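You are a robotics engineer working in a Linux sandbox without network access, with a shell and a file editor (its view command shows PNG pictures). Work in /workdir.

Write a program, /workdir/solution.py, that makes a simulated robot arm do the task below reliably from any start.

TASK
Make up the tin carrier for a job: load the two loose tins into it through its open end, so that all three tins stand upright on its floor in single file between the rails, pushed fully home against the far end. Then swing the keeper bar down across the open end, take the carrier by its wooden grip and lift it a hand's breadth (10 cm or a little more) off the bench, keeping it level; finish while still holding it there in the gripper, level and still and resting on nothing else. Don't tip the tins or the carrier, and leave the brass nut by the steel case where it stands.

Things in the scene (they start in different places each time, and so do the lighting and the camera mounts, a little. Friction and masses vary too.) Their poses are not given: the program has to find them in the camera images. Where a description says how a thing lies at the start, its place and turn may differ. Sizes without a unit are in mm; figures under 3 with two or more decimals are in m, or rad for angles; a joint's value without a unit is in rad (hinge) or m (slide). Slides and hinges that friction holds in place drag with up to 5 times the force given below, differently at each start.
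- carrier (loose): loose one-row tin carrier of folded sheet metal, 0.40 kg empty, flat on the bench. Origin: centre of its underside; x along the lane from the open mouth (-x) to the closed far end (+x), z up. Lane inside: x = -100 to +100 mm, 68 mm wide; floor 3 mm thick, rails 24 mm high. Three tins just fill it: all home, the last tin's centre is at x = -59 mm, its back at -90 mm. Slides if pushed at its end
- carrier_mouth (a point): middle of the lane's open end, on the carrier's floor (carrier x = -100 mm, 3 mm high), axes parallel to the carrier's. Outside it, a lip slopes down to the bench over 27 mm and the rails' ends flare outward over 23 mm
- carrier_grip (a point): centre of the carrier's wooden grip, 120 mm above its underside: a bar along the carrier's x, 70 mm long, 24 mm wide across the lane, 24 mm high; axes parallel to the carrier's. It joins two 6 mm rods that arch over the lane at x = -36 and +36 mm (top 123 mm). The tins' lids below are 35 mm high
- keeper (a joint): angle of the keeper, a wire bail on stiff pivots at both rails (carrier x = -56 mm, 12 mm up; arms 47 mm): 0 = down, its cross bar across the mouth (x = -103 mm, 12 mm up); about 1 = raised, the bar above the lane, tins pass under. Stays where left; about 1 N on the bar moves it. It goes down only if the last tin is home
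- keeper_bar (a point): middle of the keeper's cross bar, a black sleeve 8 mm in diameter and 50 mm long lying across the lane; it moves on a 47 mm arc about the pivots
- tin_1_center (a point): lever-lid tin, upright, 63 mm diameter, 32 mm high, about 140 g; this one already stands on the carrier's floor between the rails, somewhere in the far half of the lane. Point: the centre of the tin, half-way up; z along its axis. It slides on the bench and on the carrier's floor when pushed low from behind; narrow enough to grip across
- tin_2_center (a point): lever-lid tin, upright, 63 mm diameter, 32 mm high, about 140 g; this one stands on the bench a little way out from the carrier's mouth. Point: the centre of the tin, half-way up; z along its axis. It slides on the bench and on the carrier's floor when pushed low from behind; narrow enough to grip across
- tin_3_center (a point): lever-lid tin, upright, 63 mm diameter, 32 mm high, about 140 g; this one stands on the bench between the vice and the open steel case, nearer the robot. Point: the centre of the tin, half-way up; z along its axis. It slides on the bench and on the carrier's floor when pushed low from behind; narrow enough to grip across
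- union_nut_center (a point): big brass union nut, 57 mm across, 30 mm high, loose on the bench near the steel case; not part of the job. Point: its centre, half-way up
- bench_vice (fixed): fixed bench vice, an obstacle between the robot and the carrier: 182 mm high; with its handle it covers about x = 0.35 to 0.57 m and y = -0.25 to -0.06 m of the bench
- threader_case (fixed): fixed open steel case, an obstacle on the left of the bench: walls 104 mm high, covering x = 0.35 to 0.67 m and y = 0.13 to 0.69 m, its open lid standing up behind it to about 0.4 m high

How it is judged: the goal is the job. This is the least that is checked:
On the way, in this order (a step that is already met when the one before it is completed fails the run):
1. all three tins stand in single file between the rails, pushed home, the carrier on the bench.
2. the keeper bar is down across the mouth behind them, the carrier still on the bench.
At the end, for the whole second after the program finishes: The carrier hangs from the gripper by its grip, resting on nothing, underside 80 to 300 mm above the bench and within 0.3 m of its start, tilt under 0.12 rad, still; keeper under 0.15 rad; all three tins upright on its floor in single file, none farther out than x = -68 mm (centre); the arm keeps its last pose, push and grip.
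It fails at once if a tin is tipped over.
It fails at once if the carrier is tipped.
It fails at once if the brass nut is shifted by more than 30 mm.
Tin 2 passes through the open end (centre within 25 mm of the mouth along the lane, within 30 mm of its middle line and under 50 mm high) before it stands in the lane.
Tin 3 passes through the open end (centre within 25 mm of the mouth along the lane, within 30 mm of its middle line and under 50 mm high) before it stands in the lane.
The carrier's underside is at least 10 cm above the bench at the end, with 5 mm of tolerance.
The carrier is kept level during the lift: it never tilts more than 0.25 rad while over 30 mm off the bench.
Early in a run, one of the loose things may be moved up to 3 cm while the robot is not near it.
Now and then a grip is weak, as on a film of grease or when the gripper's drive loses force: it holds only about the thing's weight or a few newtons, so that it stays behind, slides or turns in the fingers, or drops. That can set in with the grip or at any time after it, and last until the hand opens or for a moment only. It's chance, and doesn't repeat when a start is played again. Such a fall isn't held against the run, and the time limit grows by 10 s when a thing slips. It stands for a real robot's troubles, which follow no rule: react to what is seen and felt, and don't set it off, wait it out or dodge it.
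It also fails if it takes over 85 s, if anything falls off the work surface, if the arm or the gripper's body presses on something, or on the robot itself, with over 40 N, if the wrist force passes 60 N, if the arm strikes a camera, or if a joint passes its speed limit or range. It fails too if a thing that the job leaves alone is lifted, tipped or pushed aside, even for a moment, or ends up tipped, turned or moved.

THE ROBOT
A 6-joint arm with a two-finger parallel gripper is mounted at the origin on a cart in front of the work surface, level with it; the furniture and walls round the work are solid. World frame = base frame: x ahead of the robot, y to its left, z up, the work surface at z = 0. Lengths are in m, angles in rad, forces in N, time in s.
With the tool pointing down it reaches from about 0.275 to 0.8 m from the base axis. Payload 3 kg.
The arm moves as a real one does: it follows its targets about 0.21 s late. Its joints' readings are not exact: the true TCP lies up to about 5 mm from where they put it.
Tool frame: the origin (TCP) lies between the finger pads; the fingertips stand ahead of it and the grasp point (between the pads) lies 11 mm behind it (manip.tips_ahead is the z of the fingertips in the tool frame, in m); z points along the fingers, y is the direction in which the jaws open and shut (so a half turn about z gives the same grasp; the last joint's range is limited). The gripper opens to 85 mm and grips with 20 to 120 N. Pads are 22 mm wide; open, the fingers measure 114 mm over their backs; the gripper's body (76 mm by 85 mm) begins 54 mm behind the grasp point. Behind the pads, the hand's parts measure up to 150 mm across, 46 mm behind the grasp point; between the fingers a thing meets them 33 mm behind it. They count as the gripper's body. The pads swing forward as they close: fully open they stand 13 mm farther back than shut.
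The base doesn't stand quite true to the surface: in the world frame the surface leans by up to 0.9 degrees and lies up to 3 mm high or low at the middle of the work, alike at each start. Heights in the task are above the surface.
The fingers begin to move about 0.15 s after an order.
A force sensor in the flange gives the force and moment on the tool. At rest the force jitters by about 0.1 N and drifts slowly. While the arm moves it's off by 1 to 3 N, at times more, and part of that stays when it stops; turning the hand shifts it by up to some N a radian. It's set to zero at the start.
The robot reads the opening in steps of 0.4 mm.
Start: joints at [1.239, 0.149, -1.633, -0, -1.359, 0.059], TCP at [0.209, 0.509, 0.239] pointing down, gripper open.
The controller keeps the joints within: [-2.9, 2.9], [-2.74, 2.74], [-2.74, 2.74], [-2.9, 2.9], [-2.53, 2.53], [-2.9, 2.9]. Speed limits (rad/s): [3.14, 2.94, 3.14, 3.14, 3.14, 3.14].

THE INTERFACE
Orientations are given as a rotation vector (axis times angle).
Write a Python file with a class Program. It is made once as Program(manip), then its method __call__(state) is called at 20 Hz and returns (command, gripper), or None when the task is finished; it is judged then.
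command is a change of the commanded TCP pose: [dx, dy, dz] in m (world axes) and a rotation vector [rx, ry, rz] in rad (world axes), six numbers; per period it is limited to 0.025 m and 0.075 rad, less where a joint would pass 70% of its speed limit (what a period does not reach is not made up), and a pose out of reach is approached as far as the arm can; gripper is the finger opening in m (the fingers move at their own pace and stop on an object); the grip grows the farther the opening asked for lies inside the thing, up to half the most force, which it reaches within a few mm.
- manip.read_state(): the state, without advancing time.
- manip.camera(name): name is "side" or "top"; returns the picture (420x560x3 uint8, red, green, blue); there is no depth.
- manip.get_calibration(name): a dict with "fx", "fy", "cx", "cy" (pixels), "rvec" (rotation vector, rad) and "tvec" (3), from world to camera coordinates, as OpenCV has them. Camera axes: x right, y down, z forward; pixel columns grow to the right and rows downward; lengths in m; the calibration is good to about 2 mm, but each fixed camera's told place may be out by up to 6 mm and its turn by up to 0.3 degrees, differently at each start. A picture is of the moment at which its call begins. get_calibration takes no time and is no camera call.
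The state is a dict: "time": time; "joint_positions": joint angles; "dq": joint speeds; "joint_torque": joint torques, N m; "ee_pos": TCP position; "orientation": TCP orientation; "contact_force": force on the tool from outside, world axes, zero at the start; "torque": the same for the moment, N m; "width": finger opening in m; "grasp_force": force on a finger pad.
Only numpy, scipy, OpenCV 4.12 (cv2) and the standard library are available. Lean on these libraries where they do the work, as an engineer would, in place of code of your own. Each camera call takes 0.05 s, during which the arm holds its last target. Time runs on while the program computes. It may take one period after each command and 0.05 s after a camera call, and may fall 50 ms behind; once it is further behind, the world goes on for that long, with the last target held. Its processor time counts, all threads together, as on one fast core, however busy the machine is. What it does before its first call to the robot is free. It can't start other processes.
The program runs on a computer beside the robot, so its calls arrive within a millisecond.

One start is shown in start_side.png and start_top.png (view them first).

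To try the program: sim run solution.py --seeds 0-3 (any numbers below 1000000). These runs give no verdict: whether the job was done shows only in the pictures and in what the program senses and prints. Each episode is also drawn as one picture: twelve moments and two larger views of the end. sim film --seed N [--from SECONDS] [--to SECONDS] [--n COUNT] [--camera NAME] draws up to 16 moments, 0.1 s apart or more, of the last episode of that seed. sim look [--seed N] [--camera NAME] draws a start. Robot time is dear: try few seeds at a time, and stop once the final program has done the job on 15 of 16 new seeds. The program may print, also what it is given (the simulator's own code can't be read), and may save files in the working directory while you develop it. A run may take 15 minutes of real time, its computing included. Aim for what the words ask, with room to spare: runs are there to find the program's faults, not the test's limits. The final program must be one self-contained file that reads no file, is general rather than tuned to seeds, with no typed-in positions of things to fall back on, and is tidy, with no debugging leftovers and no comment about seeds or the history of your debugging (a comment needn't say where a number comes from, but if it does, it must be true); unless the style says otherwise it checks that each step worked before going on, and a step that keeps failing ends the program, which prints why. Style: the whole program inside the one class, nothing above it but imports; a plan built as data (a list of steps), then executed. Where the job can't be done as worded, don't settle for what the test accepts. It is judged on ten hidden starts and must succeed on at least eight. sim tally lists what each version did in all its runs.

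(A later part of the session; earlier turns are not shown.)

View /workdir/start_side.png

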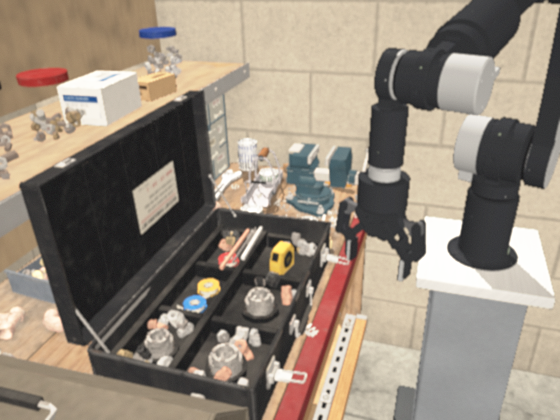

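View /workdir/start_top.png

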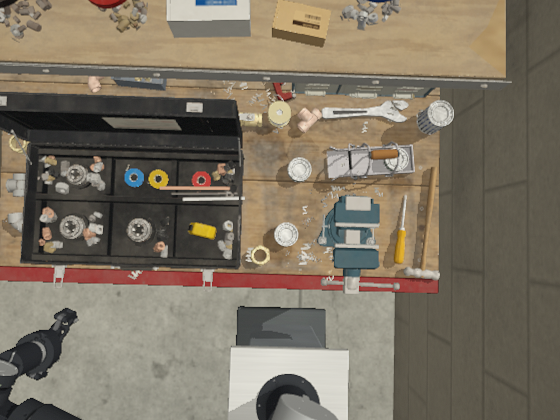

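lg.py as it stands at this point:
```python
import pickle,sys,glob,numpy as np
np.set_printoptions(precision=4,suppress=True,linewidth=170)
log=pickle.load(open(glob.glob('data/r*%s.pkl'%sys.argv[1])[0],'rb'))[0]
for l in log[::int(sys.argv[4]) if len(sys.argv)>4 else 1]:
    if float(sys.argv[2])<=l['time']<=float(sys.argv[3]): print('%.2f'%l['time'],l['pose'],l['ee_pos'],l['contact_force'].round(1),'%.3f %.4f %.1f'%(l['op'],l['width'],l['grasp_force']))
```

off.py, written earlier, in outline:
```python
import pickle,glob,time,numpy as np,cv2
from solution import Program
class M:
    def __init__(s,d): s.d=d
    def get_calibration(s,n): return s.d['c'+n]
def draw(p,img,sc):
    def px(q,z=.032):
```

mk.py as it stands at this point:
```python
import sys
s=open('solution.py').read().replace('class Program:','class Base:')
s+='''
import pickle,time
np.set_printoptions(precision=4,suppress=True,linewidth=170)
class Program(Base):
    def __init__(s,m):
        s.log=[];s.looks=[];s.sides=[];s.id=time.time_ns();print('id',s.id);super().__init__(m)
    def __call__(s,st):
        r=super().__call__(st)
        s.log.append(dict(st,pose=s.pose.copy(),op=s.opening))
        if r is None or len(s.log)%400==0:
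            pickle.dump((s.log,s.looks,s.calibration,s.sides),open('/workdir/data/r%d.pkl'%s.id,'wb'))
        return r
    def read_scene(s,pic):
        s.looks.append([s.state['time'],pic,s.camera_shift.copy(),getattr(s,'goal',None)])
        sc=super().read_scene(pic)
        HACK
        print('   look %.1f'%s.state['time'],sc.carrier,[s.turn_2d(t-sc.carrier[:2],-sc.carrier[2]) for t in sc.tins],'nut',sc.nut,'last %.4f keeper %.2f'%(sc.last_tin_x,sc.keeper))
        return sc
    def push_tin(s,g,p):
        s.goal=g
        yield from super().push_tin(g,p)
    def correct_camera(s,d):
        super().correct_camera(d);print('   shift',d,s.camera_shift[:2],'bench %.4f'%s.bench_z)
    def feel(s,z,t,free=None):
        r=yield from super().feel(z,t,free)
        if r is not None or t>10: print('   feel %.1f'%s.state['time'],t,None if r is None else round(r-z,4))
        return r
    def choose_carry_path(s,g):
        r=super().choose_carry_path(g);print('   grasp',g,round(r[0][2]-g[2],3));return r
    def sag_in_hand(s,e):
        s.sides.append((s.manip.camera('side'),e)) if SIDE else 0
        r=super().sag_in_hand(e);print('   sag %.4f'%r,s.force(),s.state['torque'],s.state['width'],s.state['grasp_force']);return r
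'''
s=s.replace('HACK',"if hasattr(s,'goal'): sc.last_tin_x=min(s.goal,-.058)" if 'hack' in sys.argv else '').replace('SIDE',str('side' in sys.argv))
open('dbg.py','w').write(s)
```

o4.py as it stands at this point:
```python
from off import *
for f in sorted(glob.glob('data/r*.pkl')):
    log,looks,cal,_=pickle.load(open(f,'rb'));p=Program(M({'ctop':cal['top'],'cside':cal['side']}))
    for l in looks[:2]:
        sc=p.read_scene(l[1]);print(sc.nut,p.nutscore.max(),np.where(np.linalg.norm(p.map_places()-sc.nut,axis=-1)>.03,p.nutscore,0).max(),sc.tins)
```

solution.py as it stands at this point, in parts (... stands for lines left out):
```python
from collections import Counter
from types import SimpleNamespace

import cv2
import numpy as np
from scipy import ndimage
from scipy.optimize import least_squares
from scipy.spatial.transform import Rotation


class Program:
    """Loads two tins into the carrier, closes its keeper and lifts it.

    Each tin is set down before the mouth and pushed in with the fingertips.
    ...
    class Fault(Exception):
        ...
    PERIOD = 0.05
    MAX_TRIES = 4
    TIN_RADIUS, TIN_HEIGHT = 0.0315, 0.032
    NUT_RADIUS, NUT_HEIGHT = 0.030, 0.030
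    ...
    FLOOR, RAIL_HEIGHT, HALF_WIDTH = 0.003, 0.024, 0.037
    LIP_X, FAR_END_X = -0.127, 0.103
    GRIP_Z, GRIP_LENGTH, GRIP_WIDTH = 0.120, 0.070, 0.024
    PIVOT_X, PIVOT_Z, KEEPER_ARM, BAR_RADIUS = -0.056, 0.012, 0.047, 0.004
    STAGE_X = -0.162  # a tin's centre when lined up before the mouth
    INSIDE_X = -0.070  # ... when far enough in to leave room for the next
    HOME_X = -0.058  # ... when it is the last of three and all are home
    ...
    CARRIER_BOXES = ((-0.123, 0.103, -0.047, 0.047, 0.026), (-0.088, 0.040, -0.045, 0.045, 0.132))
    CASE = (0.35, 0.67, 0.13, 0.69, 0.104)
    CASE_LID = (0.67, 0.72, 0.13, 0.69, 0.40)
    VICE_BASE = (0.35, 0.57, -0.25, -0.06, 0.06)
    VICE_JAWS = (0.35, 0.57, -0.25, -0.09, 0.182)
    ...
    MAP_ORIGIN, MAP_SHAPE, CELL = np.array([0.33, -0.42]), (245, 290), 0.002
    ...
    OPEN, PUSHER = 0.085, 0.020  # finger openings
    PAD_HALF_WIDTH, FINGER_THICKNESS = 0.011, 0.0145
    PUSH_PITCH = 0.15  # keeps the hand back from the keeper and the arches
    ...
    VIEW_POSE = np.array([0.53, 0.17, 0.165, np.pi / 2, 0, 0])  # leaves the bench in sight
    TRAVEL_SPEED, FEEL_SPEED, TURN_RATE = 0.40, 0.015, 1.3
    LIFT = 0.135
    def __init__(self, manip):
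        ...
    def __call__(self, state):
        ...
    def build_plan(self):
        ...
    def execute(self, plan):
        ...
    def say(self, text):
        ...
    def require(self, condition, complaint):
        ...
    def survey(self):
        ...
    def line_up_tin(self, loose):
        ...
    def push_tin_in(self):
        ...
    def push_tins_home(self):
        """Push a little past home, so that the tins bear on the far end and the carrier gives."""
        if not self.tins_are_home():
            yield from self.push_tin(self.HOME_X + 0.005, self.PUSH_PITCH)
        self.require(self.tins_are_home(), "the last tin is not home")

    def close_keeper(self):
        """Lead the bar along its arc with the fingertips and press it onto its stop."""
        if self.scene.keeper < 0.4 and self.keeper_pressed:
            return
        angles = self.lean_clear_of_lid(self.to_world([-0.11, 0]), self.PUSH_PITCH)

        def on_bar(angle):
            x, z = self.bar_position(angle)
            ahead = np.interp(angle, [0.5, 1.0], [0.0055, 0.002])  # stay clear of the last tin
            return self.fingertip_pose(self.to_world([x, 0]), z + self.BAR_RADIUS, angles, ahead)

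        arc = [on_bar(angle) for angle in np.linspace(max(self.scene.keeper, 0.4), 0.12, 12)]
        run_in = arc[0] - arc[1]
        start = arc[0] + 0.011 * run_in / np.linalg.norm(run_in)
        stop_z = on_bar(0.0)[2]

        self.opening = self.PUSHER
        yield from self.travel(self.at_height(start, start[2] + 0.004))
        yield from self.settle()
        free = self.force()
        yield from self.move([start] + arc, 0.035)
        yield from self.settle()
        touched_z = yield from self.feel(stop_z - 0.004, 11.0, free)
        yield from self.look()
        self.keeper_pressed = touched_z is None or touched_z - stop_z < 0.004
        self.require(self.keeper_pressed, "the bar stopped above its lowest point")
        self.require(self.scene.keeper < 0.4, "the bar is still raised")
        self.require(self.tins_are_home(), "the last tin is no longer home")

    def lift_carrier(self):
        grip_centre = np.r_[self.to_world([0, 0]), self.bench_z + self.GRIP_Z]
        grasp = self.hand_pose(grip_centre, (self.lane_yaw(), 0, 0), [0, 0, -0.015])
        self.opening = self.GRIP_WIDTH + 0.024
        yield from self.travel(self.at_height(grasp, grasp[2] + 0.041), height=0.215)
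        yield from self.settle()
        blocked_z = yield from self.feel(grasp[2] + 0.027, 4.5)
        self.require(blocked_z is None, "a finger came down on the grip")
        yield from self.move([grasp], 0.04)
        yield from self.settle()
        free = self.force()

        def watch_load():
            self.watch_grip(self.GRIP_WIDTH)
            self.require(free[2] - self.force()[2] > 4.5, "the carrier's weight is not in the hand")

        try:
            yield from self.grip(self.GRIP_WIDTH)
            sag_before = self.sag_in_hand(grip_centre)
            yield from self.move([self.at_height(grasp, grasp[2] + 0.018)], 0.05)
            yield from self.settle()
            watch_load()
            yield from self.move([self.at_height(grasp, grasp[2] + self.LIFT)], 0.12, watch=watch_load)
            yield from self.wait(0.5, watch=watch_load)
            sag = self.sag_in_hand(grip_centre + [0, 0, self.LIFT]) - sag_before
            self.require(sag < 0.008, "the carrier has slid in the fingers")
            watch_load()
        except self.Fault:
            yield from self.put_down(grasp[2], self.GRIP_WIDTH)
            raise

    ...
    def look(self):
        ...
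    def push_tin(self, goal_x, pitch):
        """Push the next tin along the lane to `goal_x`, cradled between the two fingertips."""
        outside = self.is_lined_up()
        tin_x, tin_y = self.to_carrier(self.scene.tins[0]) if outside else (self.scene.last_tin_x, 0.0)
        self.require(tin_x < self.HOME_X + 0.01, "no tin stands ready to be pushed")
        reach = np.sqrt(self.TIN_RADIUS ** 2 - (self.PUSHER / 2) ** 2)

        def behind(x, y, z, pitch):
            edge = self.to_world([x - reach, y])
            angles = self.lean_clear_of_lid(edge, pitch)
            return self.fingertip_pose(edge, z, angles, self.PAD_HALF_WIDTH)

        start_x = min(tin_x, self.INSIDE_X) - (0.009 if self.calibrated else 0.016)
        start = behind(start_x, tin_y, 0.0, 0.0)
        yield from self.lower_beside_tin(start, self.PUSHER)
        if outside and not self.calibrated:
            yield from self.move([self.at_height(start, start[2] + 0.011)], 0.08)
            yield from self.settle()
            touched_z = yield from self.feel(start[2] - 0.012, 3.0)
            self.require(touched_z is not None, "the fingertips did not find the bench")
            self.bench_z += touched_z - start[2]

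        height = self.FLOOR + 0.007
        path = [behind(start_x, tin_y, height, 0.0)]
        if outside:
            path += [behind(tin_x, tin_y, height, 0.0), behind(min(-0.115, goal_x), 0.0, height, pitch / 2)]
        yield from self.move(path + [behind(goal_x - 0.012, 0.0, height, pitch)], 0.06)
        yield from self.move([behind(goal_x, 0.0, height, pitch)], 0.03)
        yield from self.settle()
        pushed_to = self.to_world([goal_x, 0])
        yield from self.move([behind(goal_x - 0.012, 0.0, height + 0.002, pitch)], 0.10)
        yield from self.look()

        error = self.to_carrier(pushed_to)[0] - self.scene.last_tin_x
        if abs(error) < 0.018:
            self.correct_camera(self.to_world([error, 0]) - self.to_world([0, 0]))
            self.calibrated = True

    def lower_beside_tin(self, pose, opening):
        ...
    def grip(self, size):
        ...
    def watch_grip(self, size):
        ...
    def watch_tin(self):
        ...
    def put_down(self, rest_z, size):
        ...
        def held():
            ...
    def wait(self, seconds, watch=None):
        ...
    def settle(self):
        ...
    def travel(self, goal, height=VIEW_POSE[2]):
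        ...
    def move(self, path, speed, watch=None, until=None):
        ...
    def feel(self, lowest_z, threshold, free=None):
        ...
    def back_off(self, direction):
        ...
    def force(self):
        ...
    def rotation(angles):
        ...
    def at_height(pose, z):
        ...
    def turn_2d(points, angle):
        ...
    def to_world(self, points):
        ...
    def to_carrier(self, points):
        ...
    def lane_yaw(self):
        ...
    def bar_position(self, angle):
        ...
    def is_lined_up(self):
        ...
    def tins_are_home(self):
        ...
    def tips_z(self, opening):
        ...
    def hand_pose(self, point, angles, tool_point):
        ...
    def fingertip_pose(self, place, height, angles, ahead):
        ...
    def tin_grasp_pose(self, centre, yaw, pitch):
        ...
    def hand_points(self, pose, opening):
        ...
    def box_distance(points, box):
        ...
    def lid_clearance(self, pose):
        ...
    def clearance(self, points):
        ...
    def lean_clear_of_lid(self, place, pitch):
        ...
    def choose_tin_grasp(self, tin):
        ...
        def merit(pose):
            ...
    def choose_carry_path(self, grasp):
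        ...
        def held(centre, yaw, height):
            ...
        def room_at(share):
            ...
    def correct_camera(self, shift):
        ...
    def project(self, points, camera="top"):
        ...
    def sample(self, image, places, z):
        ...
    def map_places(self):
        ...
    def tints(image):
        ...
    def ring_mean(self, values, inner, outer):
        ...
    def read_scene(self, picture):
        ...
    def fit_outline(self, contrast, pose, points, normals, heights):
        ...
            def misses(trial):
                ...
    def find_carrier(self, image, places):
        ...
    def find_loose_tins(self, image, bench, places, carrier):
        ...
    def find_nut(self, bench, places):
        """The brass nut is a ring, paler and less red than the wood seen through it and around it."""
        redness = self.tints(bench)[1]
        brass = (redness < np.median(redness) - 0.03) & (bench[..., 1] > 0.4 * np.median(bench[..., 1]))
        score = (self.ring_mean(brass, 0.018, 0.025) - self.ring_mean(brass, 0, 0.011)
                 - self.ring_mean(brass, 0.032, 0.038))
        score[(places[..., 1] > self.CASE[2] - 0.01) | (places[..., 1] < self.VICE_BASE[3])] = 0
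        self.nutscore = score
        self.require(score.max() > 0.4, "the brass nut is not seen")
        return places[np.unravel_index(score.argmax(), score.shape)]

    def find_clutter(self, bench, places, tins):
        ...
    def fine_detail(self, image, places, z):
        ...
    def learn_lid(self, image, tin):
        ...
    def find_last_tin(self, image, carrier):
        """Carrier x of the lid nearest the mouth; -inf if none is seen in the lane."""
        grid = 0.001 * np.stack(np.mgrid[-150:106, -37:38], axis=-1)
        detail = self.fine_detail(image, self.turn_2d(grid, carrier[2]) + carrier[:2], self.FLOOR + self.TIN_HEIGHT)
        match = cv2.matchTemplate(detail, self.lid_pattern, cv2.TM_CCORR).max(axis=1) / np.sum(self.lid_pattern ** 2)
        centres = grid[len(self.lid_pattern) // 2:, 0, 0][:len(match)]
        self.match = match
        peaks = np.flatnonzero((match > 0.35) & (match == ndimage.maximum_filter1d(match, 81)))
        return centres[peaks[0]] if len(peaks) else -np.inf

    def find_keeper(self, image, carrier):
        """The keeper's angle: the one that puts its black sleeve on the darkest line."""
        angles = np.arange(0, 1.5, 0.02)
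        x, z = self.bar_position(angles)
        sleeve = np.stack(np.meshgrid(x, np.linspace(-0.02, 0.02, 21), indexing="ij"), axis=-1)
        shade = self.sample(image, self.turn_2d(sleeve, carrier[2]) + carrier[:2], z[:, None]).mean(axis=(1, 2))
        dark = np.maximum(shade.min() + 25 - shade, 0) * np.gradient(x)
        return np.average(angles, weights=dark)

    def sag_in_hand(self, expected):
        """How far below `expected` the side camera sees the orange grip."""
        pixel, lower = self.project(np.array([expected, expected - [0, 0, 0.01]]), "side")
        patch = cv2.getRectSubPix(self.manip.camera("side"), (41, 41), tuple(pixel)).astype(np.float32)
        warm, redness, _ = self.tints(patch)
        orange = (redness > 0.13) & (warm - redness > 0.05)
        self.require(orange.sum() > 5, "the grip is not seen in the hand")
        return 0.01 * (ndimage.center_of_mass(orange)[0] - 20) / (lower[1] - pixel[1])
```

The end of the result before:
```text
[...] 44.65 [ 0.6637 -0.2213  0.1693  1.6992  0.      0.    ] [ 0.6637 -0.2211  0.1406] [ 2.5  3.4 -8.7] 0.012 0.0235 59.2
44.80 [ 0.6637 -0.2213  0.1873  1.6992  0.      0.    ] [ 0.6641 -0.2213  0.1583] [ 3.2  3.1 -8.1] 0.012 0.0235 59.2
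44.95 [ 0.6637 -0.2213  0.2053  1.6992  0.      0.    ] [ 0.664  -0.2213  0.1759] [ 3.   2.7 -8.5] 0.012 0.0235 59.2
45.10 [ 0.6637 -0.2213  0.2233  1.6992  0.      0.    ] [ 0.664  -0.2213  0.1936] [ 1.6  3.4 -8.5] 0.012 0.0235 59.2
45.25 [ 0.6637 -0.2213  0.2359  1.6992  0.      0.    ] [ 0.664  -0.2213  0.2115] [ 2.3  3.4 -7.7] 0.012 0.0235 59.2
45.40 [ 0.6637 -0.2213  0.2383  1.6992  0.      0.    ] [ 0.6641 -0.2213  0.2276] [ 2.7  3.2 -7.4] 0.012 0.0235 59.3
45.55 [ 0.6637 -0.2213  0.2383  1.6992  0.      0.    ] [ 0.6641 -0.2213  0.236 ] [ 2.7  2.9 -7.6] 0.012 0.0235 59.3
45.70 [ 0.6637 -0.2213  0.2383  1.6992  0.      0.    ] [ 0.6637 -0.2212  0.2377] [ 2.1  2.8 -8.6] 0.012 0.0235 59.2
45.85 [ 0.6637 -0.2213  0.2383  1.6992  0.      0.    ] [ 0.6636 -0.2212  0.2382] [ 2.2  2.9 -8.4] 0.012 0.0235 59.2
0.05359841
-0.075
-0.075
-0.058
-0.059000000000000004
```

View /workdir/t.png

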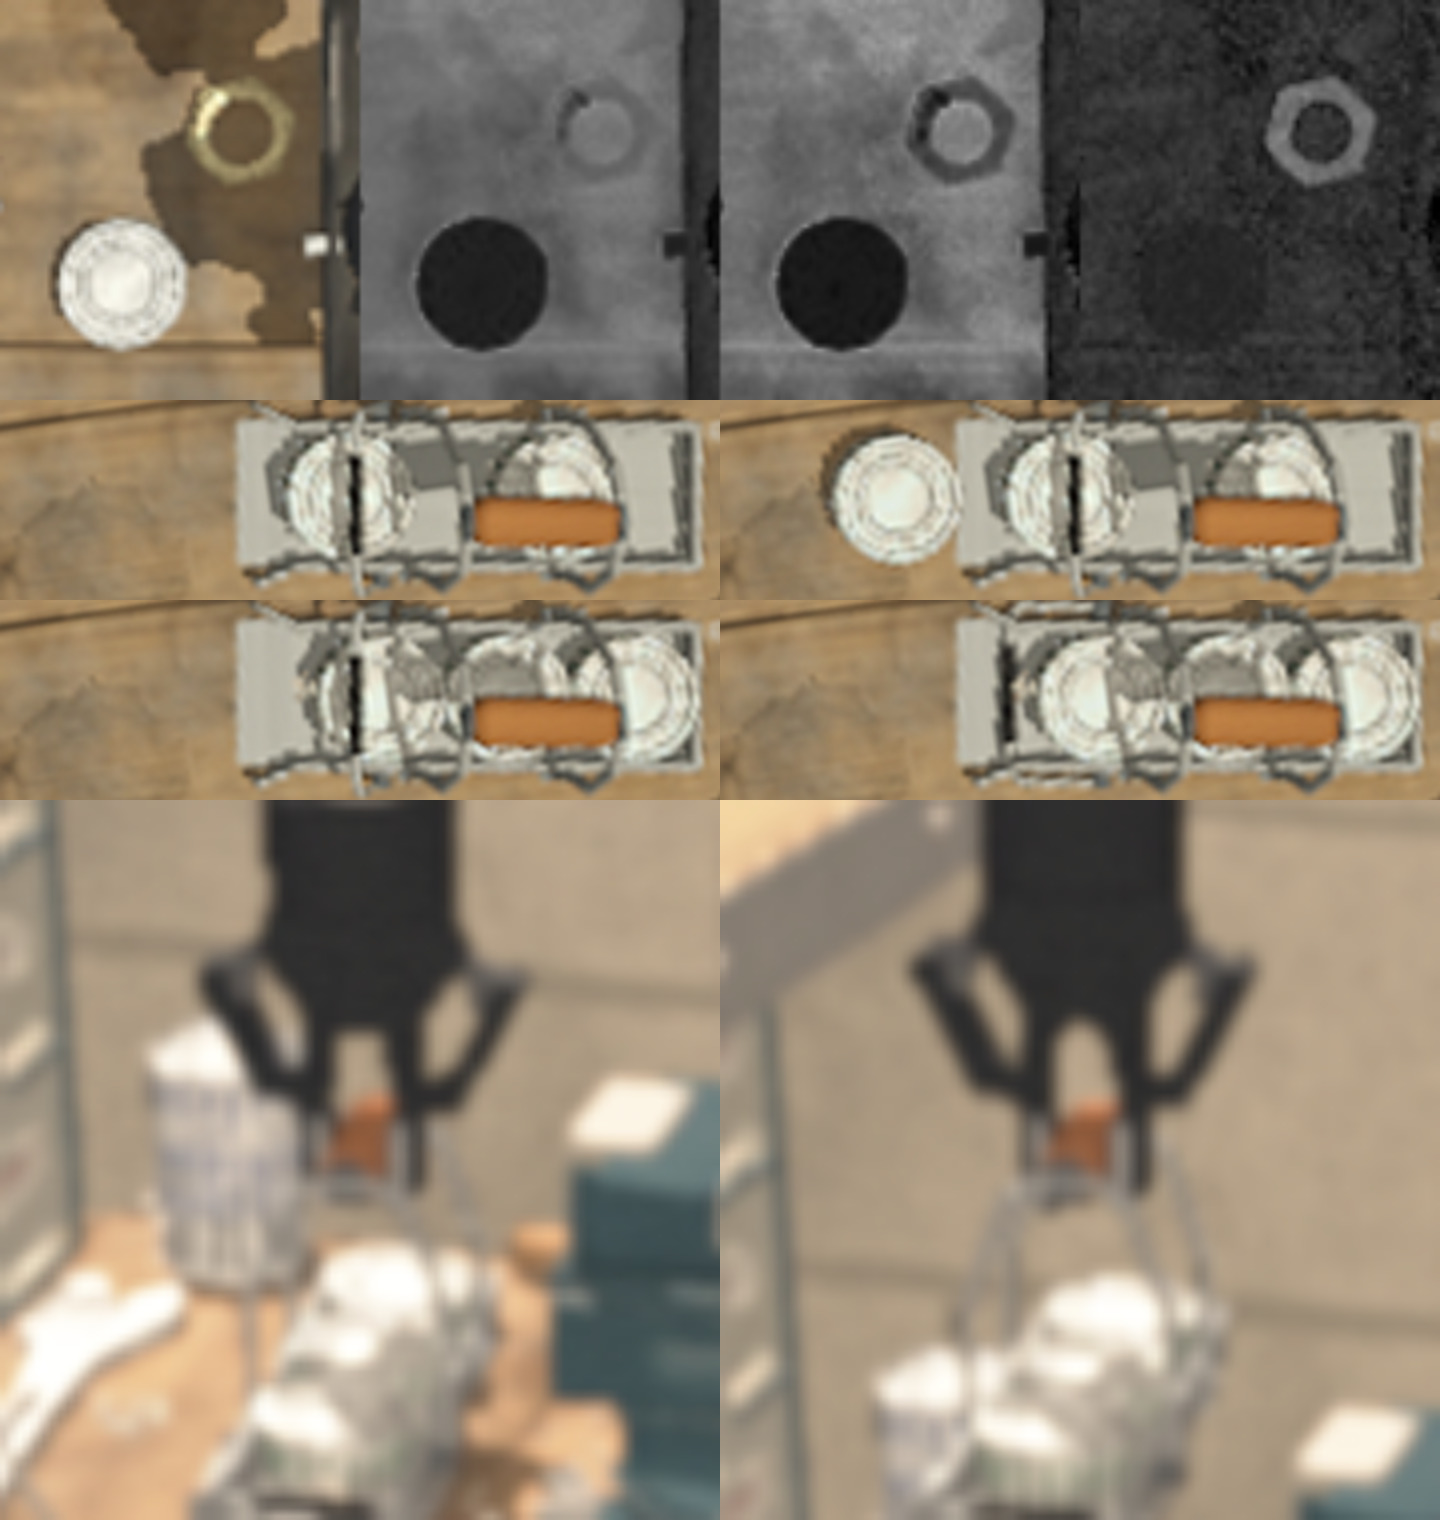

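```bash
cd /workdir; python3 lg.py 235229 4.6 8.2 2; python3 - <<'E'
s=open('solution.py').read()
def rep(a,b):
    global s
    assert s.count(a)==1,(a,s.count(a)); s=s.replace(a,b)
a=s.index('        """The brass nut is a ring');b=s.index('        return places[np.unravel')
s=s[:a]+'''        """The brass nut is a ring, greener and less red than the wood seen through it and around it."""
        _, redness, greenness = self.tints(bench)
        brass = greenness - redness
        score = self.ring_mean(brass, 0.018, 0.025) - np.maximum(self.ring_mean(brass, 0, 0.011),
                                                                 self.ring_mean(brass, 0.032, 0.038))
        x, y = np.moveaxis(places, -1, 0)
        score[(x > self.CASE[1]) | (y > self.CASE[2] - 0.01) | (y < self.VICE_BASE[3])] = 0
        self.nutscore = score
        self.require(score.max() > 0.035, "the brass nut is not seen")
'''+s[b:]
a=s.index('        """Carrier x of the lid nearest');b=s.index('    def find_keeper')
s=s[:a]+'''        """Carrier x of the best lid in the mouth's half of the lane: by its rings, and by edges that circle it."""
        grid = 0.001 * np.stack(np.mgrid[-168:-11, -37:38], axis=-1)
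        detail = self.fine_detail(image, self.turn_2d(grid, carrier[2]) + carrier[:2], self.FLOOR + self.TIN_HEIGHT)
        rings = cv2.matchTemplate(detail, self.lid_pattern, cv2.TM_CCORR) / np.sum(self.lid_pattern ** 2)

        slope = np.gradient(detail, axis=0) + 1j * np.gradient(detail, axis=1)
        direction = ndimage.gaussian_filter(slope ** 2, 1.5)
        direction /= np.abs(direction) + 0.02
        spoke = np.add.outer(np.arange(-33, 34), 1j * np.arange(-33, 34))
        radial = np.exp(-2j * np.angle(spoke)) * ((np.abs(spoke) > 12) & (np.abs(spoke) < 33))
        circling = fftconvolve(direction, radial / np.abs(radial).sum(), mode="valid").real

        match = (rings + 2 * circling).max(axis=1)
        self.match = match;self.parts=(rings.max(1),circling.max(1))
        return grid[33 + match.argmax(), 0, 0] if match.max() > 0.7 else -np.inf

'''+s[b:]
rep("from scipy.spatial","from scipy.signal import fftconvolve\nfrom scipy.spatial")
a=s.index("        height = self.FLOOR + 0.007");b=s.index("        pushed_to =")
s=s[:a]+'''        def rising(x, y, pitch):
            """The fingertips climb as the tin does, or their friction would pin it down."""
            return behind(x, y, np.interp(x, [-0.150, -0.095, -0.055], [0.007, 0.013, 0.015]), pitch)

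        path = [rising(start_x, tin_y, 0.0)]
        yield from self.move(path, 0.08)
        yield from self.settle()
        free = self.force()
        if outside:
            path += [rising(tin_x, tin_y, 0.0), rising(-0.115, 0.0, pitch / 2), rising(-0.095, 0.0, pitch)]
        yield from self.move(path + [rising(goal_x - 0.010, 0.0, pitch)], 0.06)
        yield from self.move([rising(goal_x, 0.0, pitch)], 0.025)
        yield from self.wait(0.4)
        short_by = self.to_carrier(self.pose[:2])[0] - self.to_carrier(self.state["ee_pos"][:2])[0]
'''+s[b:]
rep("pushed_to = self.to_world([goal_x, 0])","pushed_to = self.to_world([goal_x - short_by, 0])")
rep("[behind(goal_x - 0.012, 0.0, height + 0.002, pitch)], 0.10","[rising(goal_x - 0.015, 0.0, pitch)], 0.10")
rep('''        free = self.force()
        if outside:''','''        if outside:''')
rep("self.HOME_X + 0.005","self.HOME_X + 0.004")
rep('''(41, 41), tuple(pixel)).astype(np.float32)
        warm, redness, _ = self.tints(patch)
        orange = (redness > 0.13) & (warm - redness > 0.05)
        self.require(orange.sum() > 5, "the grip is not seen in the hand")
        return 0.01 * (ndimage.center_of_mass(orange)[0] - 20)''','''(25, 31), tuple(pixel)).astype(np.float32)
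        redness = self.tints(cv2.GaussianBlur(patch, (0, 0), 0.8))[1]
        self.require(redness.max() > 0.11, "the grip is not seen in the hand")
        return 0.01 * (ndimage.center_of_mass(redness > 0.75 * redness.max())[0] - 15)''')
rep("sag_before = self.sag_in_hand(grip_centre)","sag_before = self.sag_in_hand()")
rep("self.sag_in_hand(grip_centre + [0, 0, self.LIFT])","self.sag_in_hand()")
rep('''def sag_in_hand(self, expected):
        """How far below `expected` the side camera sees the orange grip."""
''','''def sag_in_hand(self):
        """How far below the middle of the pads the side camera sees the orange grip."""
        expected = self.state["ee_pos"] + np.array([0, 0, 0.015])
''')
rep("sag < 0.008","sag < 0.010")
open('solution.py','w').write(s)
s=open('mk.py').read()
s=s.replace("def sag_in_hand(s,e)","def sag_in_hand(s)").replace("sag_in_hand(e)","sag_in_hand()").replace("('side'),e)","('side'),s.state['ee_pos'])").replace("keeper %.2f'%(sc.last_tin_x,sc.keeper)","(%.2f) keeper %.2f'%(sc.last_tin_x,s.match.max(),sc.keeper)")
open('mk.py','w').write(s)
E
cat > o4.py <<'E'
from off import *
import sys
for f in sorted(glob.glob('data/r*.pkl'))[int(sys.argv[1]):]:
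    log,looks,cal,_=pickle.load(open(f,'rb'));p=Program(M({'ctop':cal['top'],'cside':cal['side']}));print(f)
    for l in looks:
        sc=p.read_scene(l[1]);m=p.match;k=m.argmax();far=abs(np.arange(len(m))-k)>4
        print(sc.nut,'%.3f %.3f'%(p.nutscore.max(),np.where(np.linalg.norm(p.map_places()-sc.nut,axis=-1)>.03,p.nutscore,0).max()),len(sc.tins),sc.last_tin_x,*['| %d %.2f %.2f'%(q.argmax()-135,q.max(),q[far].max()) for q in (m,)+p.parts])
E
python3 o4.py 2;python3 off.py | grep -v '^  ' | cut -c100-200
```

```text
4.65 [ 0.6172 -0.0223  0.0085  1.1767  0.      0.    ] [ 0.617  -0.0219  0.011 ] [ 0.2 -0.3  0.6] 0.085 0.0848 0.0
4.75 [ 0.6172 -0.0223  0.0097  1.1767  0.      0.    ] [ 0.617  -0.0219  0.0095] [0.1 0.7 0.5] 0.067 0.0848 0.0
4.85 [ 0.6172 -0.0223  0.0109  1.1767  0.      0.    ] [ 0.6171 -0.0219  0.0093] [0.2 0.6 0.7] 0.066 0.0848 0.0
4.95 [ 0.6172 -0.0223  0.0121  1.1767  0.      0.    ] [ 0.6171 -0.0219  0.0093] [0.1 0.4 0.8] 0.063 0.0727 0.0
5.05 [ 0.6172 -0.0223  0.0133  1.1767  0.      0.    ] [ 0.6172 -0.0219  0.0094] [ 1.7 -0.4  3. ] 0.060 0.0661 1.1
5.15 [ 0.6172 -0.0223  0.0145  1.1767  0.      0.    ] [ 0.6172 -0.0219  0.0095] [ 0.4  0.1 11.5] 0.057 0.0630 11.7
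5.25 [ 0.6172 -0.0223  0.0151  1.1767  0.      0.    ] [ 0.6173 -0.0219  0.0099] [ 0.3 -0.3  9.1] 0.051 0.0618 63.0
5.35 [ 0.6172 -0.0223  0.0151  1.1767  0.      0.    ] [ 0.6172 -0.0219  0.01  ] [ 2.4 -0.1  2.8] 0.051 0.0618 64.5
5.45 [ 0.6174 -0.0225  0.0164  1.1822  0.      0.    ] [ 0.616  -0.0219  0.0104] [-0.1  0.1 -1. ] 0.051 0.0618 65.3
5.55 [ 0.6196 -0.0242  0.0189  1.232   0.      0.    ] [ 0.6159 -0.0219  0.012 ] [ 0.5  0.3 -1.2] 0.051 0.0618 65.3
5.65 [ 0.6241 -0.0277  0.0215  1.3339  0.      0.    ] [ 0.6158 -0.0224  0.0138] [ 0.2  0.6 -2. ] 0.051 0.0618 65.3
5.75 [ 0.6298 -0.0322  0.0215  1.4639  0.      0.    ] [ 0.6152 -0.0239  0.015 ] [ 0.2  1.7 -2.2] 0.051 0.0618 65.3
5.85 [ 0.6354 -0.0373  0.0215  1.5892  0.      0.    ] [ 0.6194 -0.0265  0.0197] [-0.   0.9 -2.1] 0.051 0.0618 65.3
5.95 [ 0.6398 -0.046   0.0215  1.6708  0.      0.    ] [ 0.6261 -0.0301  0.0243] [-0.1  2.  -1.7] 0.051 0.0618 65.3
6.05 [ 0.6419 -0.053   0.0215  1.7003  0.      0.    ] [ 0.6315 -0.0351  0.0252] [ 2.3  1.8 -0.3] 0.051 0.0618 65.3
6.15 [ 0.6421 -0.0552  0.0215  1.7003  0.      0.    ] [ 0.6357 -0.0418  0.0249] [ 2.2  3.5 -1.3] 0.051 0.0618 65.3
6.25 [ 0.6421 -0.0552  0.0215  1.7003  0.      0.    ] [ 0.6386 -0.0484  0.0247] [ 2.2  3.9 -0.6] 0.051 0.0618 65.3
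6.35 [ 0.6421 -0.0552  0.0215  1.7003  0.      0.    ] [ 0.64   -0.0526  0.0246] [ 1.6  3.1 -1.7] 0.051 0.0618 65.3
6.45 [ 0.6421 -0.0552  0.0215  1.7003  0.      0.    ] [ 0.641  -0.0542  0.0241] [ 2.4  3.7 -1.2] 0.051 0.0618 65.3
6.55 [ 0.6421 -0.0552  0.02    1.7003  0.      0.    ] [ 0.6416 -0.0546  0.0233] [ 2.8  4.1 -1.1] 0.051 0.0618 65.3
6.65 [ 0.6421 -0.0552  0.0185  1.7003  0.      0.    ] [ 0.6418 -0.0546  0.0224] [ 2.8  3.8 -0.9] 0.051 0.0618 65.3
6.75 [ 0.6421 -0.0552  0.017   1.7003  0.      0.    ] [ 0.6416 -0.0546  0.0212] [ 2.7  3.6 -0.7] 0.051 0.0618 65.3
6.85 [ 0.6421 -0.0552  0.0155  1.7003  0.      0.    ] [ 0.641  -0.0546  0.0198] [ 2.7  4.1 -1.2] 0.051 0.0618 65.3
6.95 [ 0.6421 -0.0552  0.014   1.7003  0.      0.    ] [ 0.6404 -0.0546  0.0183] [ 2.4  3.9 -0.8] 0.051 0.0618 65.3
7.05 [ 0.6421 -0.0552  0.0125  1.7003  0.      0.    ] [ 0.6413 -0.0547  0.0169] [ 3.4  3.2 -1.3] 0.051 0.0618 65.3
7.15 [ 0.6421 -0.0552  0.011   1.7003  0.      0.    ] [ 0.6419 -0.0548  0.0155] [ 2.3  3.5 -0.7] 0.051 0.0618 65.3
7.25 [ 0.6421 -0.0552  0.0095  1.7003  0.      0.    ] [ 0.6423 -0.0548  0.0141] [ 2.   3.1 -1. ] 0.051 0.0618 65.3
7.35 [ 0.6421 -0.0552  0.008   1.7003  0.      0.    ] [ 0.6426 -0.0548  0.0128] [ 1.7  2.8 -0.6] 0.051 0.0618 65.3
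7.45 [ 0.6421 -0.0552  0.0065  1.7003  0.      0.    ] [ 0.6429 -0.0548  0.0114] [ 2.   3.3 -0.6] 0.051 0.0618 65.3
7.55 [ 0.6431 -0.0549  0.0107  1.7003  0.      0.    ] [ 0.6431 -0.0549  0.0102] [-0.7  2.5 10.4] 0.051 0.0618 66.4
7.65 [ 0.6431 -0.0549  0.0107  1.7003  0.      0.    ] [ 0.6431 -0.0549  0.0101] [ 0.1  3.5 20.8] 0.085 0.0618 67.5
7.75 [ 0.6431 -0.0549  0.0107  1.7003  0.      0.    ] [ 0.6431 -0.0549  0.0101] [-3.6  3.3 16.2] 0.085 0.0618 67.5
7.85 [ 0.6431 -0.0549  0.0107  1.7003  0.      0.    ] [ 0.6432 -0.0549  0.01  ] [2.2 3.6 1. ] 0.085 0.0747 0.0
7.95 [ 0.6431 -0.0549  0.0147  1.7003  0.      0.    ] [ 0.6431 -0.0549  0.01  ] [2.3 3.3 0.5] 0.085 0.0848 0.0
8.05 [ 0.6431 -0.0549  0.0347  1.7003  0.      0.    ] [ 0.6431 -0.0549  0.01  ] [2.3 3.5 0.6] 0.085 0.0848 0.0
8.15 [ 0.6431 -0.0549  0.0707  1.7003  0.      0.    ] [ 0.642  -0.0549  0.0111] [ 3.1  3.2 -0.5] 0.085 0.0848 0.0
data/r1799218687544235229.pkl
[0.412 0.084] 0.107 0.033 2 -0.048 | -48 0.78 0.69 | -55 0.35 0.35 | -45 0.39 0.24
[0.412 0.084] 0.108 0.033 2 -0.048 | -48 0.75 0.68 | -108 0.38 0.38 | -45 0.39 0.23
[0.412 0.084] 0.107 0.033 1 -0.075 | -75 1.24 0.97 | -75 0.65 0.30 | -91 0.34 0.34
[0.412 0.084] 0.107 0.033 1 -0.075 | -75 1.25 0.97 | -75 0.65 0.29 | -91 0.34 0.34
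[0.412 0.084] 0.106 0.032 0 -0.058 | -58 1.04 0.64 | -58 0.51 0.31 | -57 0.27 0.24
[0.412 0.084] 0.107 0.032 0 -0.059000000000000004 | -59 1.66 1.16 | -59 0.81 0.33 | -61 0.45 0.44
data/r1799218687740597378.pkl
[0.494 0.1  ] 0.077 0.015 2 -0.048 | -48 0.89 0.71 | -98 0.31 0.31 | -51 0.31 0.31
[0.494 0.1  ] 0.075 0.015 2 -0.048 | -48 0.87 0.72 | -98 0.31 0.31 | -51 0.31 0.30
[0.494 0.1  ] 0.074 0.014 2 -0.048 | -48 0.88 0.72 | -98 0.31 0.31 | -51 0.31 0.30
[0.494 0.1  ] 0.075 0.014 2 -0.048 | -48 0.87 0.72 | -98 0.31 0.31 | -51 0.31 0.30
] [0.458 0.08 ] nut 0.09860893 0.016598353 -inf 0.6852918168388636 0.6852918168388636 0.92 cpu 0.1170
[0.412 0.084] nut 0.109340504 0.033695444 -0.048 0.7749191653711651 0.6804482849595146 1.12 cpu 0.110
.416 0.016] nut 0.09985397 0.03663557 -0.045 0.7321881742069289 0.6465871652450877 1.01 cpu 0.1043815
[0.494 0.1  ] nut 0.07311404 0.013672166 -0.048 0.8874371669860609 0.7155883364776254 0.96 cpu 0.1039
.512 0.088] nut 0.0837352 0.020197302 -0.045 1.0437257017714519 0.5548440620247801 1.07 cpu 0.1012879
[0.45 0.08] nut 0.080959305 0.016151719 -0.057 0.7811412295970587 0.5681379569984019 1.1 cpu 0.103709
[ 0.436 -0.008] nut 0.06919746 0.018170169 -0.059000000000000004 0.9336970544105382 0.609056084047507
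[0.522 0.102] nut 0.081187844 0.016661461 -inf 0.6180196424912969 0.6180196424912969 1.0 cpu 0.102757
```

```bash
cd /workdir; python3 - <<'E'
s=open('solution.py').read()
a=s.index('        """Carrier x of the best lid');b=s.index('    def find_keeper')
s=s[:a]+'''        """Carrier x of the lid in the mouth's end of the lane, by its rings; -inf if there is none."""
        grid = 0.001 * np.stack(np.mgrid[-168:-11, -37:38], axis=-1)
        detail = self.fine_detail(image, self.turn_2d(grid, carrier[2]) + carrier[:2], self.FLOOR + self.TIN_HEIGHT)
        match = cv2.matchTemplate(detail, self.lid_pattern, cv2.TM_CCORR).max(axis=1) / np.sum(self.lid_pattern ** 2)
        self.match = match
        return grid[len(self.lid_pattern) // 2 + match.argmax(), 0, 0] if match.max() > 0.3 else -np.inf

'''+s[b:]
s=s.replace("from scipy.signal import fftconvolve\n","")
open('solution.py','w').write(s)
E
python3 mk.py; sim run dbg.py --seeds 2-5; sim run dbg.py --seeds 0
```

```text
seed 2: ran (48.65 s, 0.05 s of it while the program computed)
  peaks (forces smoothed over 0.04 s; joint_speed as a share of its limit): {'wrist_N': 44.47, 'joint_speed': 0.41}
  printed:
    id 1799218893845467297
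       look 1.6 [ 0.6652 -0.2036  4.6339] [array([-0.2088, -0.0028]), array([-0.2498, -0.1686])] nut [0.416 0.016] last -0.0940 (0.32) keeper 1.01
    [  1.6 s] survey the bench: done
       grasp [ 0.6782  0.0059  0.0105  2.0159 -0.17    0.    ] 0.013
       feel 7.5 3.0 0.0126
       look 9.2 [ 0.6652 -0.2041  4.6329] [array([-0.1653,  0.0095]), array([-0.2617, -0.155 ])] nut [0.416 0.016] last -0.0450 (0.35) keeper 1.00
       shift [-0.0097  0.0008] [-0.0097  0.0008] bench 0.0000
    [  9.2 s] line up the first loose tin: done
       feel 13.8 3.0 0.0095
       look 19.1 [ 0.6554 -0.2029  4.6335] [array([-0.2609, -0.1546])] nut [0.406 0.018] last -0.0680 (0.55) keeper 1.01
       shift [0.0001 0.0018] [-0.0096  0.0026] bench -0.0025
    [ 19.1 s] push the first loose tin in: done
       grasp [ 0.5221  0.0725  0.0079  1.4919 -0.17    0.    ] 0.013
       feel 24.8 3.0 0.0066
       look 26.6 [ 0.6555 -0.2017  4.6329] [array([-0.1606, -0.0003])] nut [0.406 0.02 ] last -0.0680 (0.57) keeper 1.00
       shift [ 0.0002 -0.    ] [-0.0093  0.0026] bench -0.0025
    [ 26.6 s] line up the last tin: done
       look 34.2 [ 0.6555 -0.2052  4.6337] [] nut [0.408 0.02 ] last -0.0590 (0.59) keeper 1.03
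       shift [-0.0001 -0.0013] [-0.0094  0.0013] bench -0.0025
    [ 34.2 s] push the tins home: done
       feel 38.6 11.0 0.0052
       look 40.2 [ 0.6553 -0.2064  4.6355] [] nut [0.408 0.018] last -0.0590 (0.80) keeper 0.14
    [ 40.2 s] close the keeper: done
       sag 0.0004 [6.5028 0.587  7.9982] [-0.0291 -1.1936  0.2748] 0.02346 58.238500356674194
       sag 0.0000 [ 0.0277  0.5291 -9.1579] [-0.1127  0.0465 -0.0026] 0.02346 59.323439598083496
    [ 47.3 s] lift the carrier: done
seed 3: ran (47.77 s, 0.07 s of it while the program computed)
  peaks (forces smoothed over 0.04 s; joint_speed as a share of its limit): {'wrist_N': 24.07, 'joint_speed': 0.35}
  printed:
    id 1799218893972801134
       look 1.6 [ 0.6557 -0.2031  4.7575] [array([-0.1919, -0.0179]), array([-0.1996, -0.1315])] nut [0.458 0.08 ] last -0.1010 (0.36) keeper 0.92
    [  1.6 s] survey the bench: done
       grasp [ 0.6292 -0.0122  0.0085  1.6159  0.      0.    ] 0.013
       feel 7.3 3.0 0.0065
       look 9.0 [ 0.6557 -0.204   4.7572] [array([-0.163 ,  0.0043]), array([-0.1913, -0.1111])] nut [0.458 0.078] last -inf (0.27) keeper 0.90
       shift [-0.0043 -0.0002] [-0.0043 -0.0002] bench 0.0000
    [  9.0 s] line up the first loose tin: done
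       feel 13.4 3.0 0.0098
       look 18.7 [ 0.6513 -0.2033  4.7579] [array([-0.1906, -0.1109])] nut [0.454 0.078] last -0.0610 (0.63) keeper 0.92
       shift [-0.0004  0.0087] [-0.0047  0.0085] bench -0.0022
    [ 18.7 s] push the first loose tin in: done
       grasp [ 0.5314 -0.0093  0.0063  1.6163  0.      0.    ] 0.013
       feel 24.3 3.0 0.0062
       look 26.1 [ 0.651  -0.1953  4.7573] [array([-0.1624, -0.0002])] nut [0.454 0.088] last -0.0610 (0.61) keeper 0.91
       shift [0.0001 0.    ] [-0.0046  0.0085] bench -0.0022
    [ 26.1 s] line up the last tin: done
       look 33.5 [ 0.6511 -0.1987  4.7601] [] nut [0.454 0.088] last -0.0590 (0.53) keeper 0.92
       shift [ 0.0001 -0.0012] [-0.0045  0.0074] bench -0.0022
    [ 33.5 s] push the tins home: done
       feel 37.8 11.0 0.0047
       look 39.3 [ 0.6512 -0.2     4.7613] [] nut [0.454 0.086] last -0.0590 (0.81) keeper 0.07
    [ 39.3 s] close the keeper: done
       sag -0.0150 [ 4.7541 -0.7796  7.4311] [-0.122  -1.2034  0.2061] 0.02346 58.43677997589111
       sag -0.0148 [-0.8186 -0.2022 -9.1141] [-0.044   0.0366  0.018 ] 0.02346 59.23742473125458
    [ 46.4 s] lift the carrier: done
seed 4: ran (48.35 s)
  peaks (forces smoothed over 0.04 s; joint_speed as a share of its limit): {'wrist_N': 22.7, 'joint_speed': 0.35}
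  printed:
    id 1799218893799769479
       look 1.6 [ 0.6436 -0.2124  4.6267] [array([-0.1856, -0.0063]), array([-0.2356, -0.1272])] nut [0.45 0.08] last -inf (0.27) keeper 1.10
    [  1.6 s] survey the bench: done
       grasp [ 0.6532 -0.0269  0.0085  1.4851  0.      0.    ] 0.013
       feel 7.2 3.0 0.0065
       look 9.1 [ 0.6436 -0.2127  4.6268] [array([-0.1627, -0.0027]), array([-0.2286, -0.1085])] nut [0.45  0.078] last -inf (0.27) keeper 1.09
       shift [ 0.0027 -0.0002] [ 0.0027 -0.0002] bench 0.0000
    [  9.1 s] line up the first loose tin: done
       feel 13.4 3.0 0.0097
       look 18.8 [ 0.6463 -0.2126  4.6273] [array([-0.2283, -0.1084])] nut [0.452 0.078] last -0.0680 (0.83) keeper 1.10
       shift [0.0002 0.0021] [0.0029 0.0019] bench -0.0023
    [ 18.8 s] push the first loose tin in: done
       grasp [0.5578 0.0262 0.0062 1.4857 0.     0.    ] 0.013
       feel 24.4 3.0 0.0064
       look 26.2 [ 0.6464 -0.2106  4.6269] [array([-0.1611, -0.0002])] nut [0.452 0.08 ] last -0.0680 (0.83) keeper 1.10
       shift [ 0.0002 -0.    ] [0.003  0.0019] bench -0.0023
    [ 26.2 s] line up the last tin: done
       look 33.7 [ 0.6465 -0.2118  4.6269] [] nut [0.452 0.08 ] last -0.0580 (0.86) keeper 1.11
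       shift [-0.0002 -0.0018] [0.0029 0.0001] bench -0.0023
    [ 33.7 s] push the tins home: done
       feel 38.3 11.0 0.0051
       look 39.9 [ 0.6465 -0.2136  4.6249] [] nut [0.452 0.08 ] last -0.0580 (0.96) keeper 0.10
    [ 39.9 s] close the keeper: done
       sag -0.0002 [ 7.714  -0.893   8.6206] [-0.0583 -1.1269  0.453 ] 0.02346 58.1524783372879
       sag -0.0002 [ 1.8541 -1.0605 -7.869 ] [ 0.0417 -0.0208  0.0135] 0.02346 59.24598455429077
    [ 47.0 s] lift the carrier: done
seed 5: ran (59.57 s, 0.07 s of it while the program computed)
  peaks (forces smoothed over 0.04 s; joint_speed as a share of its limit): {'wrist_N': 22.62, 'joint_speed': 0.35}
  printed:
    id 1799218893566099918
       look 1.6 [ 0.6457 -0.156   4.6822] [array([-0.2156,  0.0074]), array([-0.2057, -0.2199])] nut [0.512 0.088] last -0.0940 (0.42) keeper 1.07
    [  1.6 s] survey the bench: done
       grasp [ 0.6597  0.0618  0.0126  1.5406 -0.34    0.    ] 0.013
       feel 7.2 3.0 0.0069
       look 9.0 [ 0.6457 -0.1559  4.6824] [array([-0.1614,  0.0018]), array([-0.2167, -0.2458])] nut [0.512 0.088] last -0.0940 (0.43) keeper 1.07
       shift [-0.0018  0.0001] [-0.0018  0.0001] bench 0.0000
    [  9.0 s] line up the first loose tin: done
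       feel 13.2 3.0 0.0096
       look 18.3 [ 0.6439 -0.1559  4.6819] [array([-0.2167, -0.2459])] nut [0.51  0.088] last -0.0670 (0.62) keeper 1.06
       shift [0.0001 0.0033] [-0.0017  0.0034] bench -0.0024
    [ 18.3 s] push the first loose tin in: done
       grasp [ 0.4052  0.0727  0.0081  1.2786 -0.17    0.    ] 0.051
       feel 24.9 3.0 0.0061
       look 26.6 [ 0.644  -0.1523  4.682 ] [array([-0.1592,  0.0015])] nut [0.51 0.09] last -0.0670 (0.61) keeper 1.06
       shift [-0.0014  0.    ] [-0.0032  0.0034] bench -0.0024
    [ 26.6 s] line up the last tin: done
       look 33.9 [ 0.6422 -0.1555  4.6935] [] nut [0.508 0.09 ] last -0.0580 (0.66) keeper 1.07
       shift [-0.     -0.0012] [-0.0032  0.0023] bench -0.0024
    [ 33.9 s] push the tins home: done
       feel 38.3 11.0 0.0046
       look 39.7 [ 0.6423 -0.1566  4.6899] [] nut [0.508 0.09 ] last -0.0580 (0.85) keeper 0.07
    [ 39.7 s] close the keeper: done
       sag -0.0067 [ 4.9408 -2.58    7.4214] [-0.2589 -1.2052  0.3639] 0.02346 58.96846354007721
       sag 0.0060 [-1.3052 -1.5212 -8.4763] [-0.1033  0.0804  0.0153] 0.022678 60.22980093955994
       feel 49.4 4.0 0.0132
    [ 49.8 s] lift the carrier: the carrier has slid in the fingers
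       look 51.2 [ 0.6413 -0.1582  4.6737] [] nut [0.508 0.09 ] last -0.0590 (0.93) keeper 0.07
    [ 51.2 s] push the tins home: done
    [ 51.2 s] close the keeper: done
       sag -0.0060 [ 5.242  -1.2339  9.8881] [-0.0913 -1.1624  0.4693] 0.02346 58.11390817165375
       sag -0.0066 [-1.3288 -1.1407 -8.3699] [-0.0936  0.0764  0.0279] 0.02346 59.146549701690674
    [ 58.2 s] lift the carrier: done
seed 2 drawn, picture: /workdir/pics/film_17_2.png
seed 3 drawn, picture: /workdir/pics/film_17_3.png
seed 4 drawn, picture: /workdir/pics/film_17_4.png
seed 5 drawn, picture: /workdir/pics/film_17_5.png
4 run
seed 0: ran (49.35 s)
  peaks (forces smoothed over 0.04 s; joint_speed as a share of its limit): {'wrist_N': 21.69, 'joint_speed': 0.37}
  printed:
    id 1799219021716286319
       look 1.6 [ 0.6779 -0.2293  4.6147] [array([-0.1986,  0.0052]), array([-0.2579, -0.1325])] nut [0.494 0.1  ] last -0.0980 (0.31) keeper 0.95
    [  1.6 s] survey the bench: done
       grasp [ 0.7024 -0.0321  0.0085  0.9495  0.      0.    ] 0.013
       feel 7.6 3.0 0.0069
       look 9.5 [ 0.6779 -0.2298  4.615 ] [array([-0.159 ,  0.0065]), array([-0.2418, -0.128 ])] nut [0.494 0.1  ] last -0.1160 (0.30) keeper 0.94
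       shift [-0.0064  0.0006] [-0.0064  0.0006] bench 0.0000
    [  9.5 s] line up the first loose tin: done
       feel 13.9 3.0 0.0095
       look 19.2 [ 0.6715 -0.2286  4.6143] [array([-0.2412, -0.1281])] nut [0.488 0.1  ] last -0.0660 (0.70) keeper 0.95
       shift [0.0004 0.0038] [-0.0061  0.0044] bench -0.0025
    [ 19.2 s] push the first loose tin in: done
       grasp [0.568  0.0277 0.006  1.4727 0.     0.    ] 0.051
       feel 25.3 3.0 0.0112
       look 27.1 [ 0.6718 -0.2254  4.6148] [array([-0.1606, -0.    ])] nut [0.488 0.104] last -0.0660 (0.72) keeper 0.94
       shift [ 0.0001 -0.    ] [-0.0059  0.0044] bench -0.0025
    [ 27.1 s] line up the last tin: done
       look 34.8 [ 0.6719 -0.2275  4.6127] [] nut [0.488 0.104] last -0.0590 (0.69) keeper 0.95
       shift [-0.0002 -0.002 ] [-0.0061  0.0024] bench -0.0025
    [ 34.8 s] push the tins home: done
       feel 39.1 11.0 0.0053
       look 40.8 [ 0.672  -0.2295  4.6075] [] nut [0.488 0.102] last -0.0590 (0.91) keeper 0.09
    [ 40.8 s] close the keeper: done
       sag 0.0065 [ 2.2804 -1.0365 12.1893] [-0.2342 -0.7224  0.4779] 0.02346 57.98634946346283
       sag 0.0061 [-3.3196 -0.1242 -8.2361] [0.0011 0.1337 0.0111] 0.02346 59.23139691352844
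    [ 48.0 s] lift the carrier: done
seed 0 drawn, picture: /workdir/pics/film_18_0.png
1 run
```

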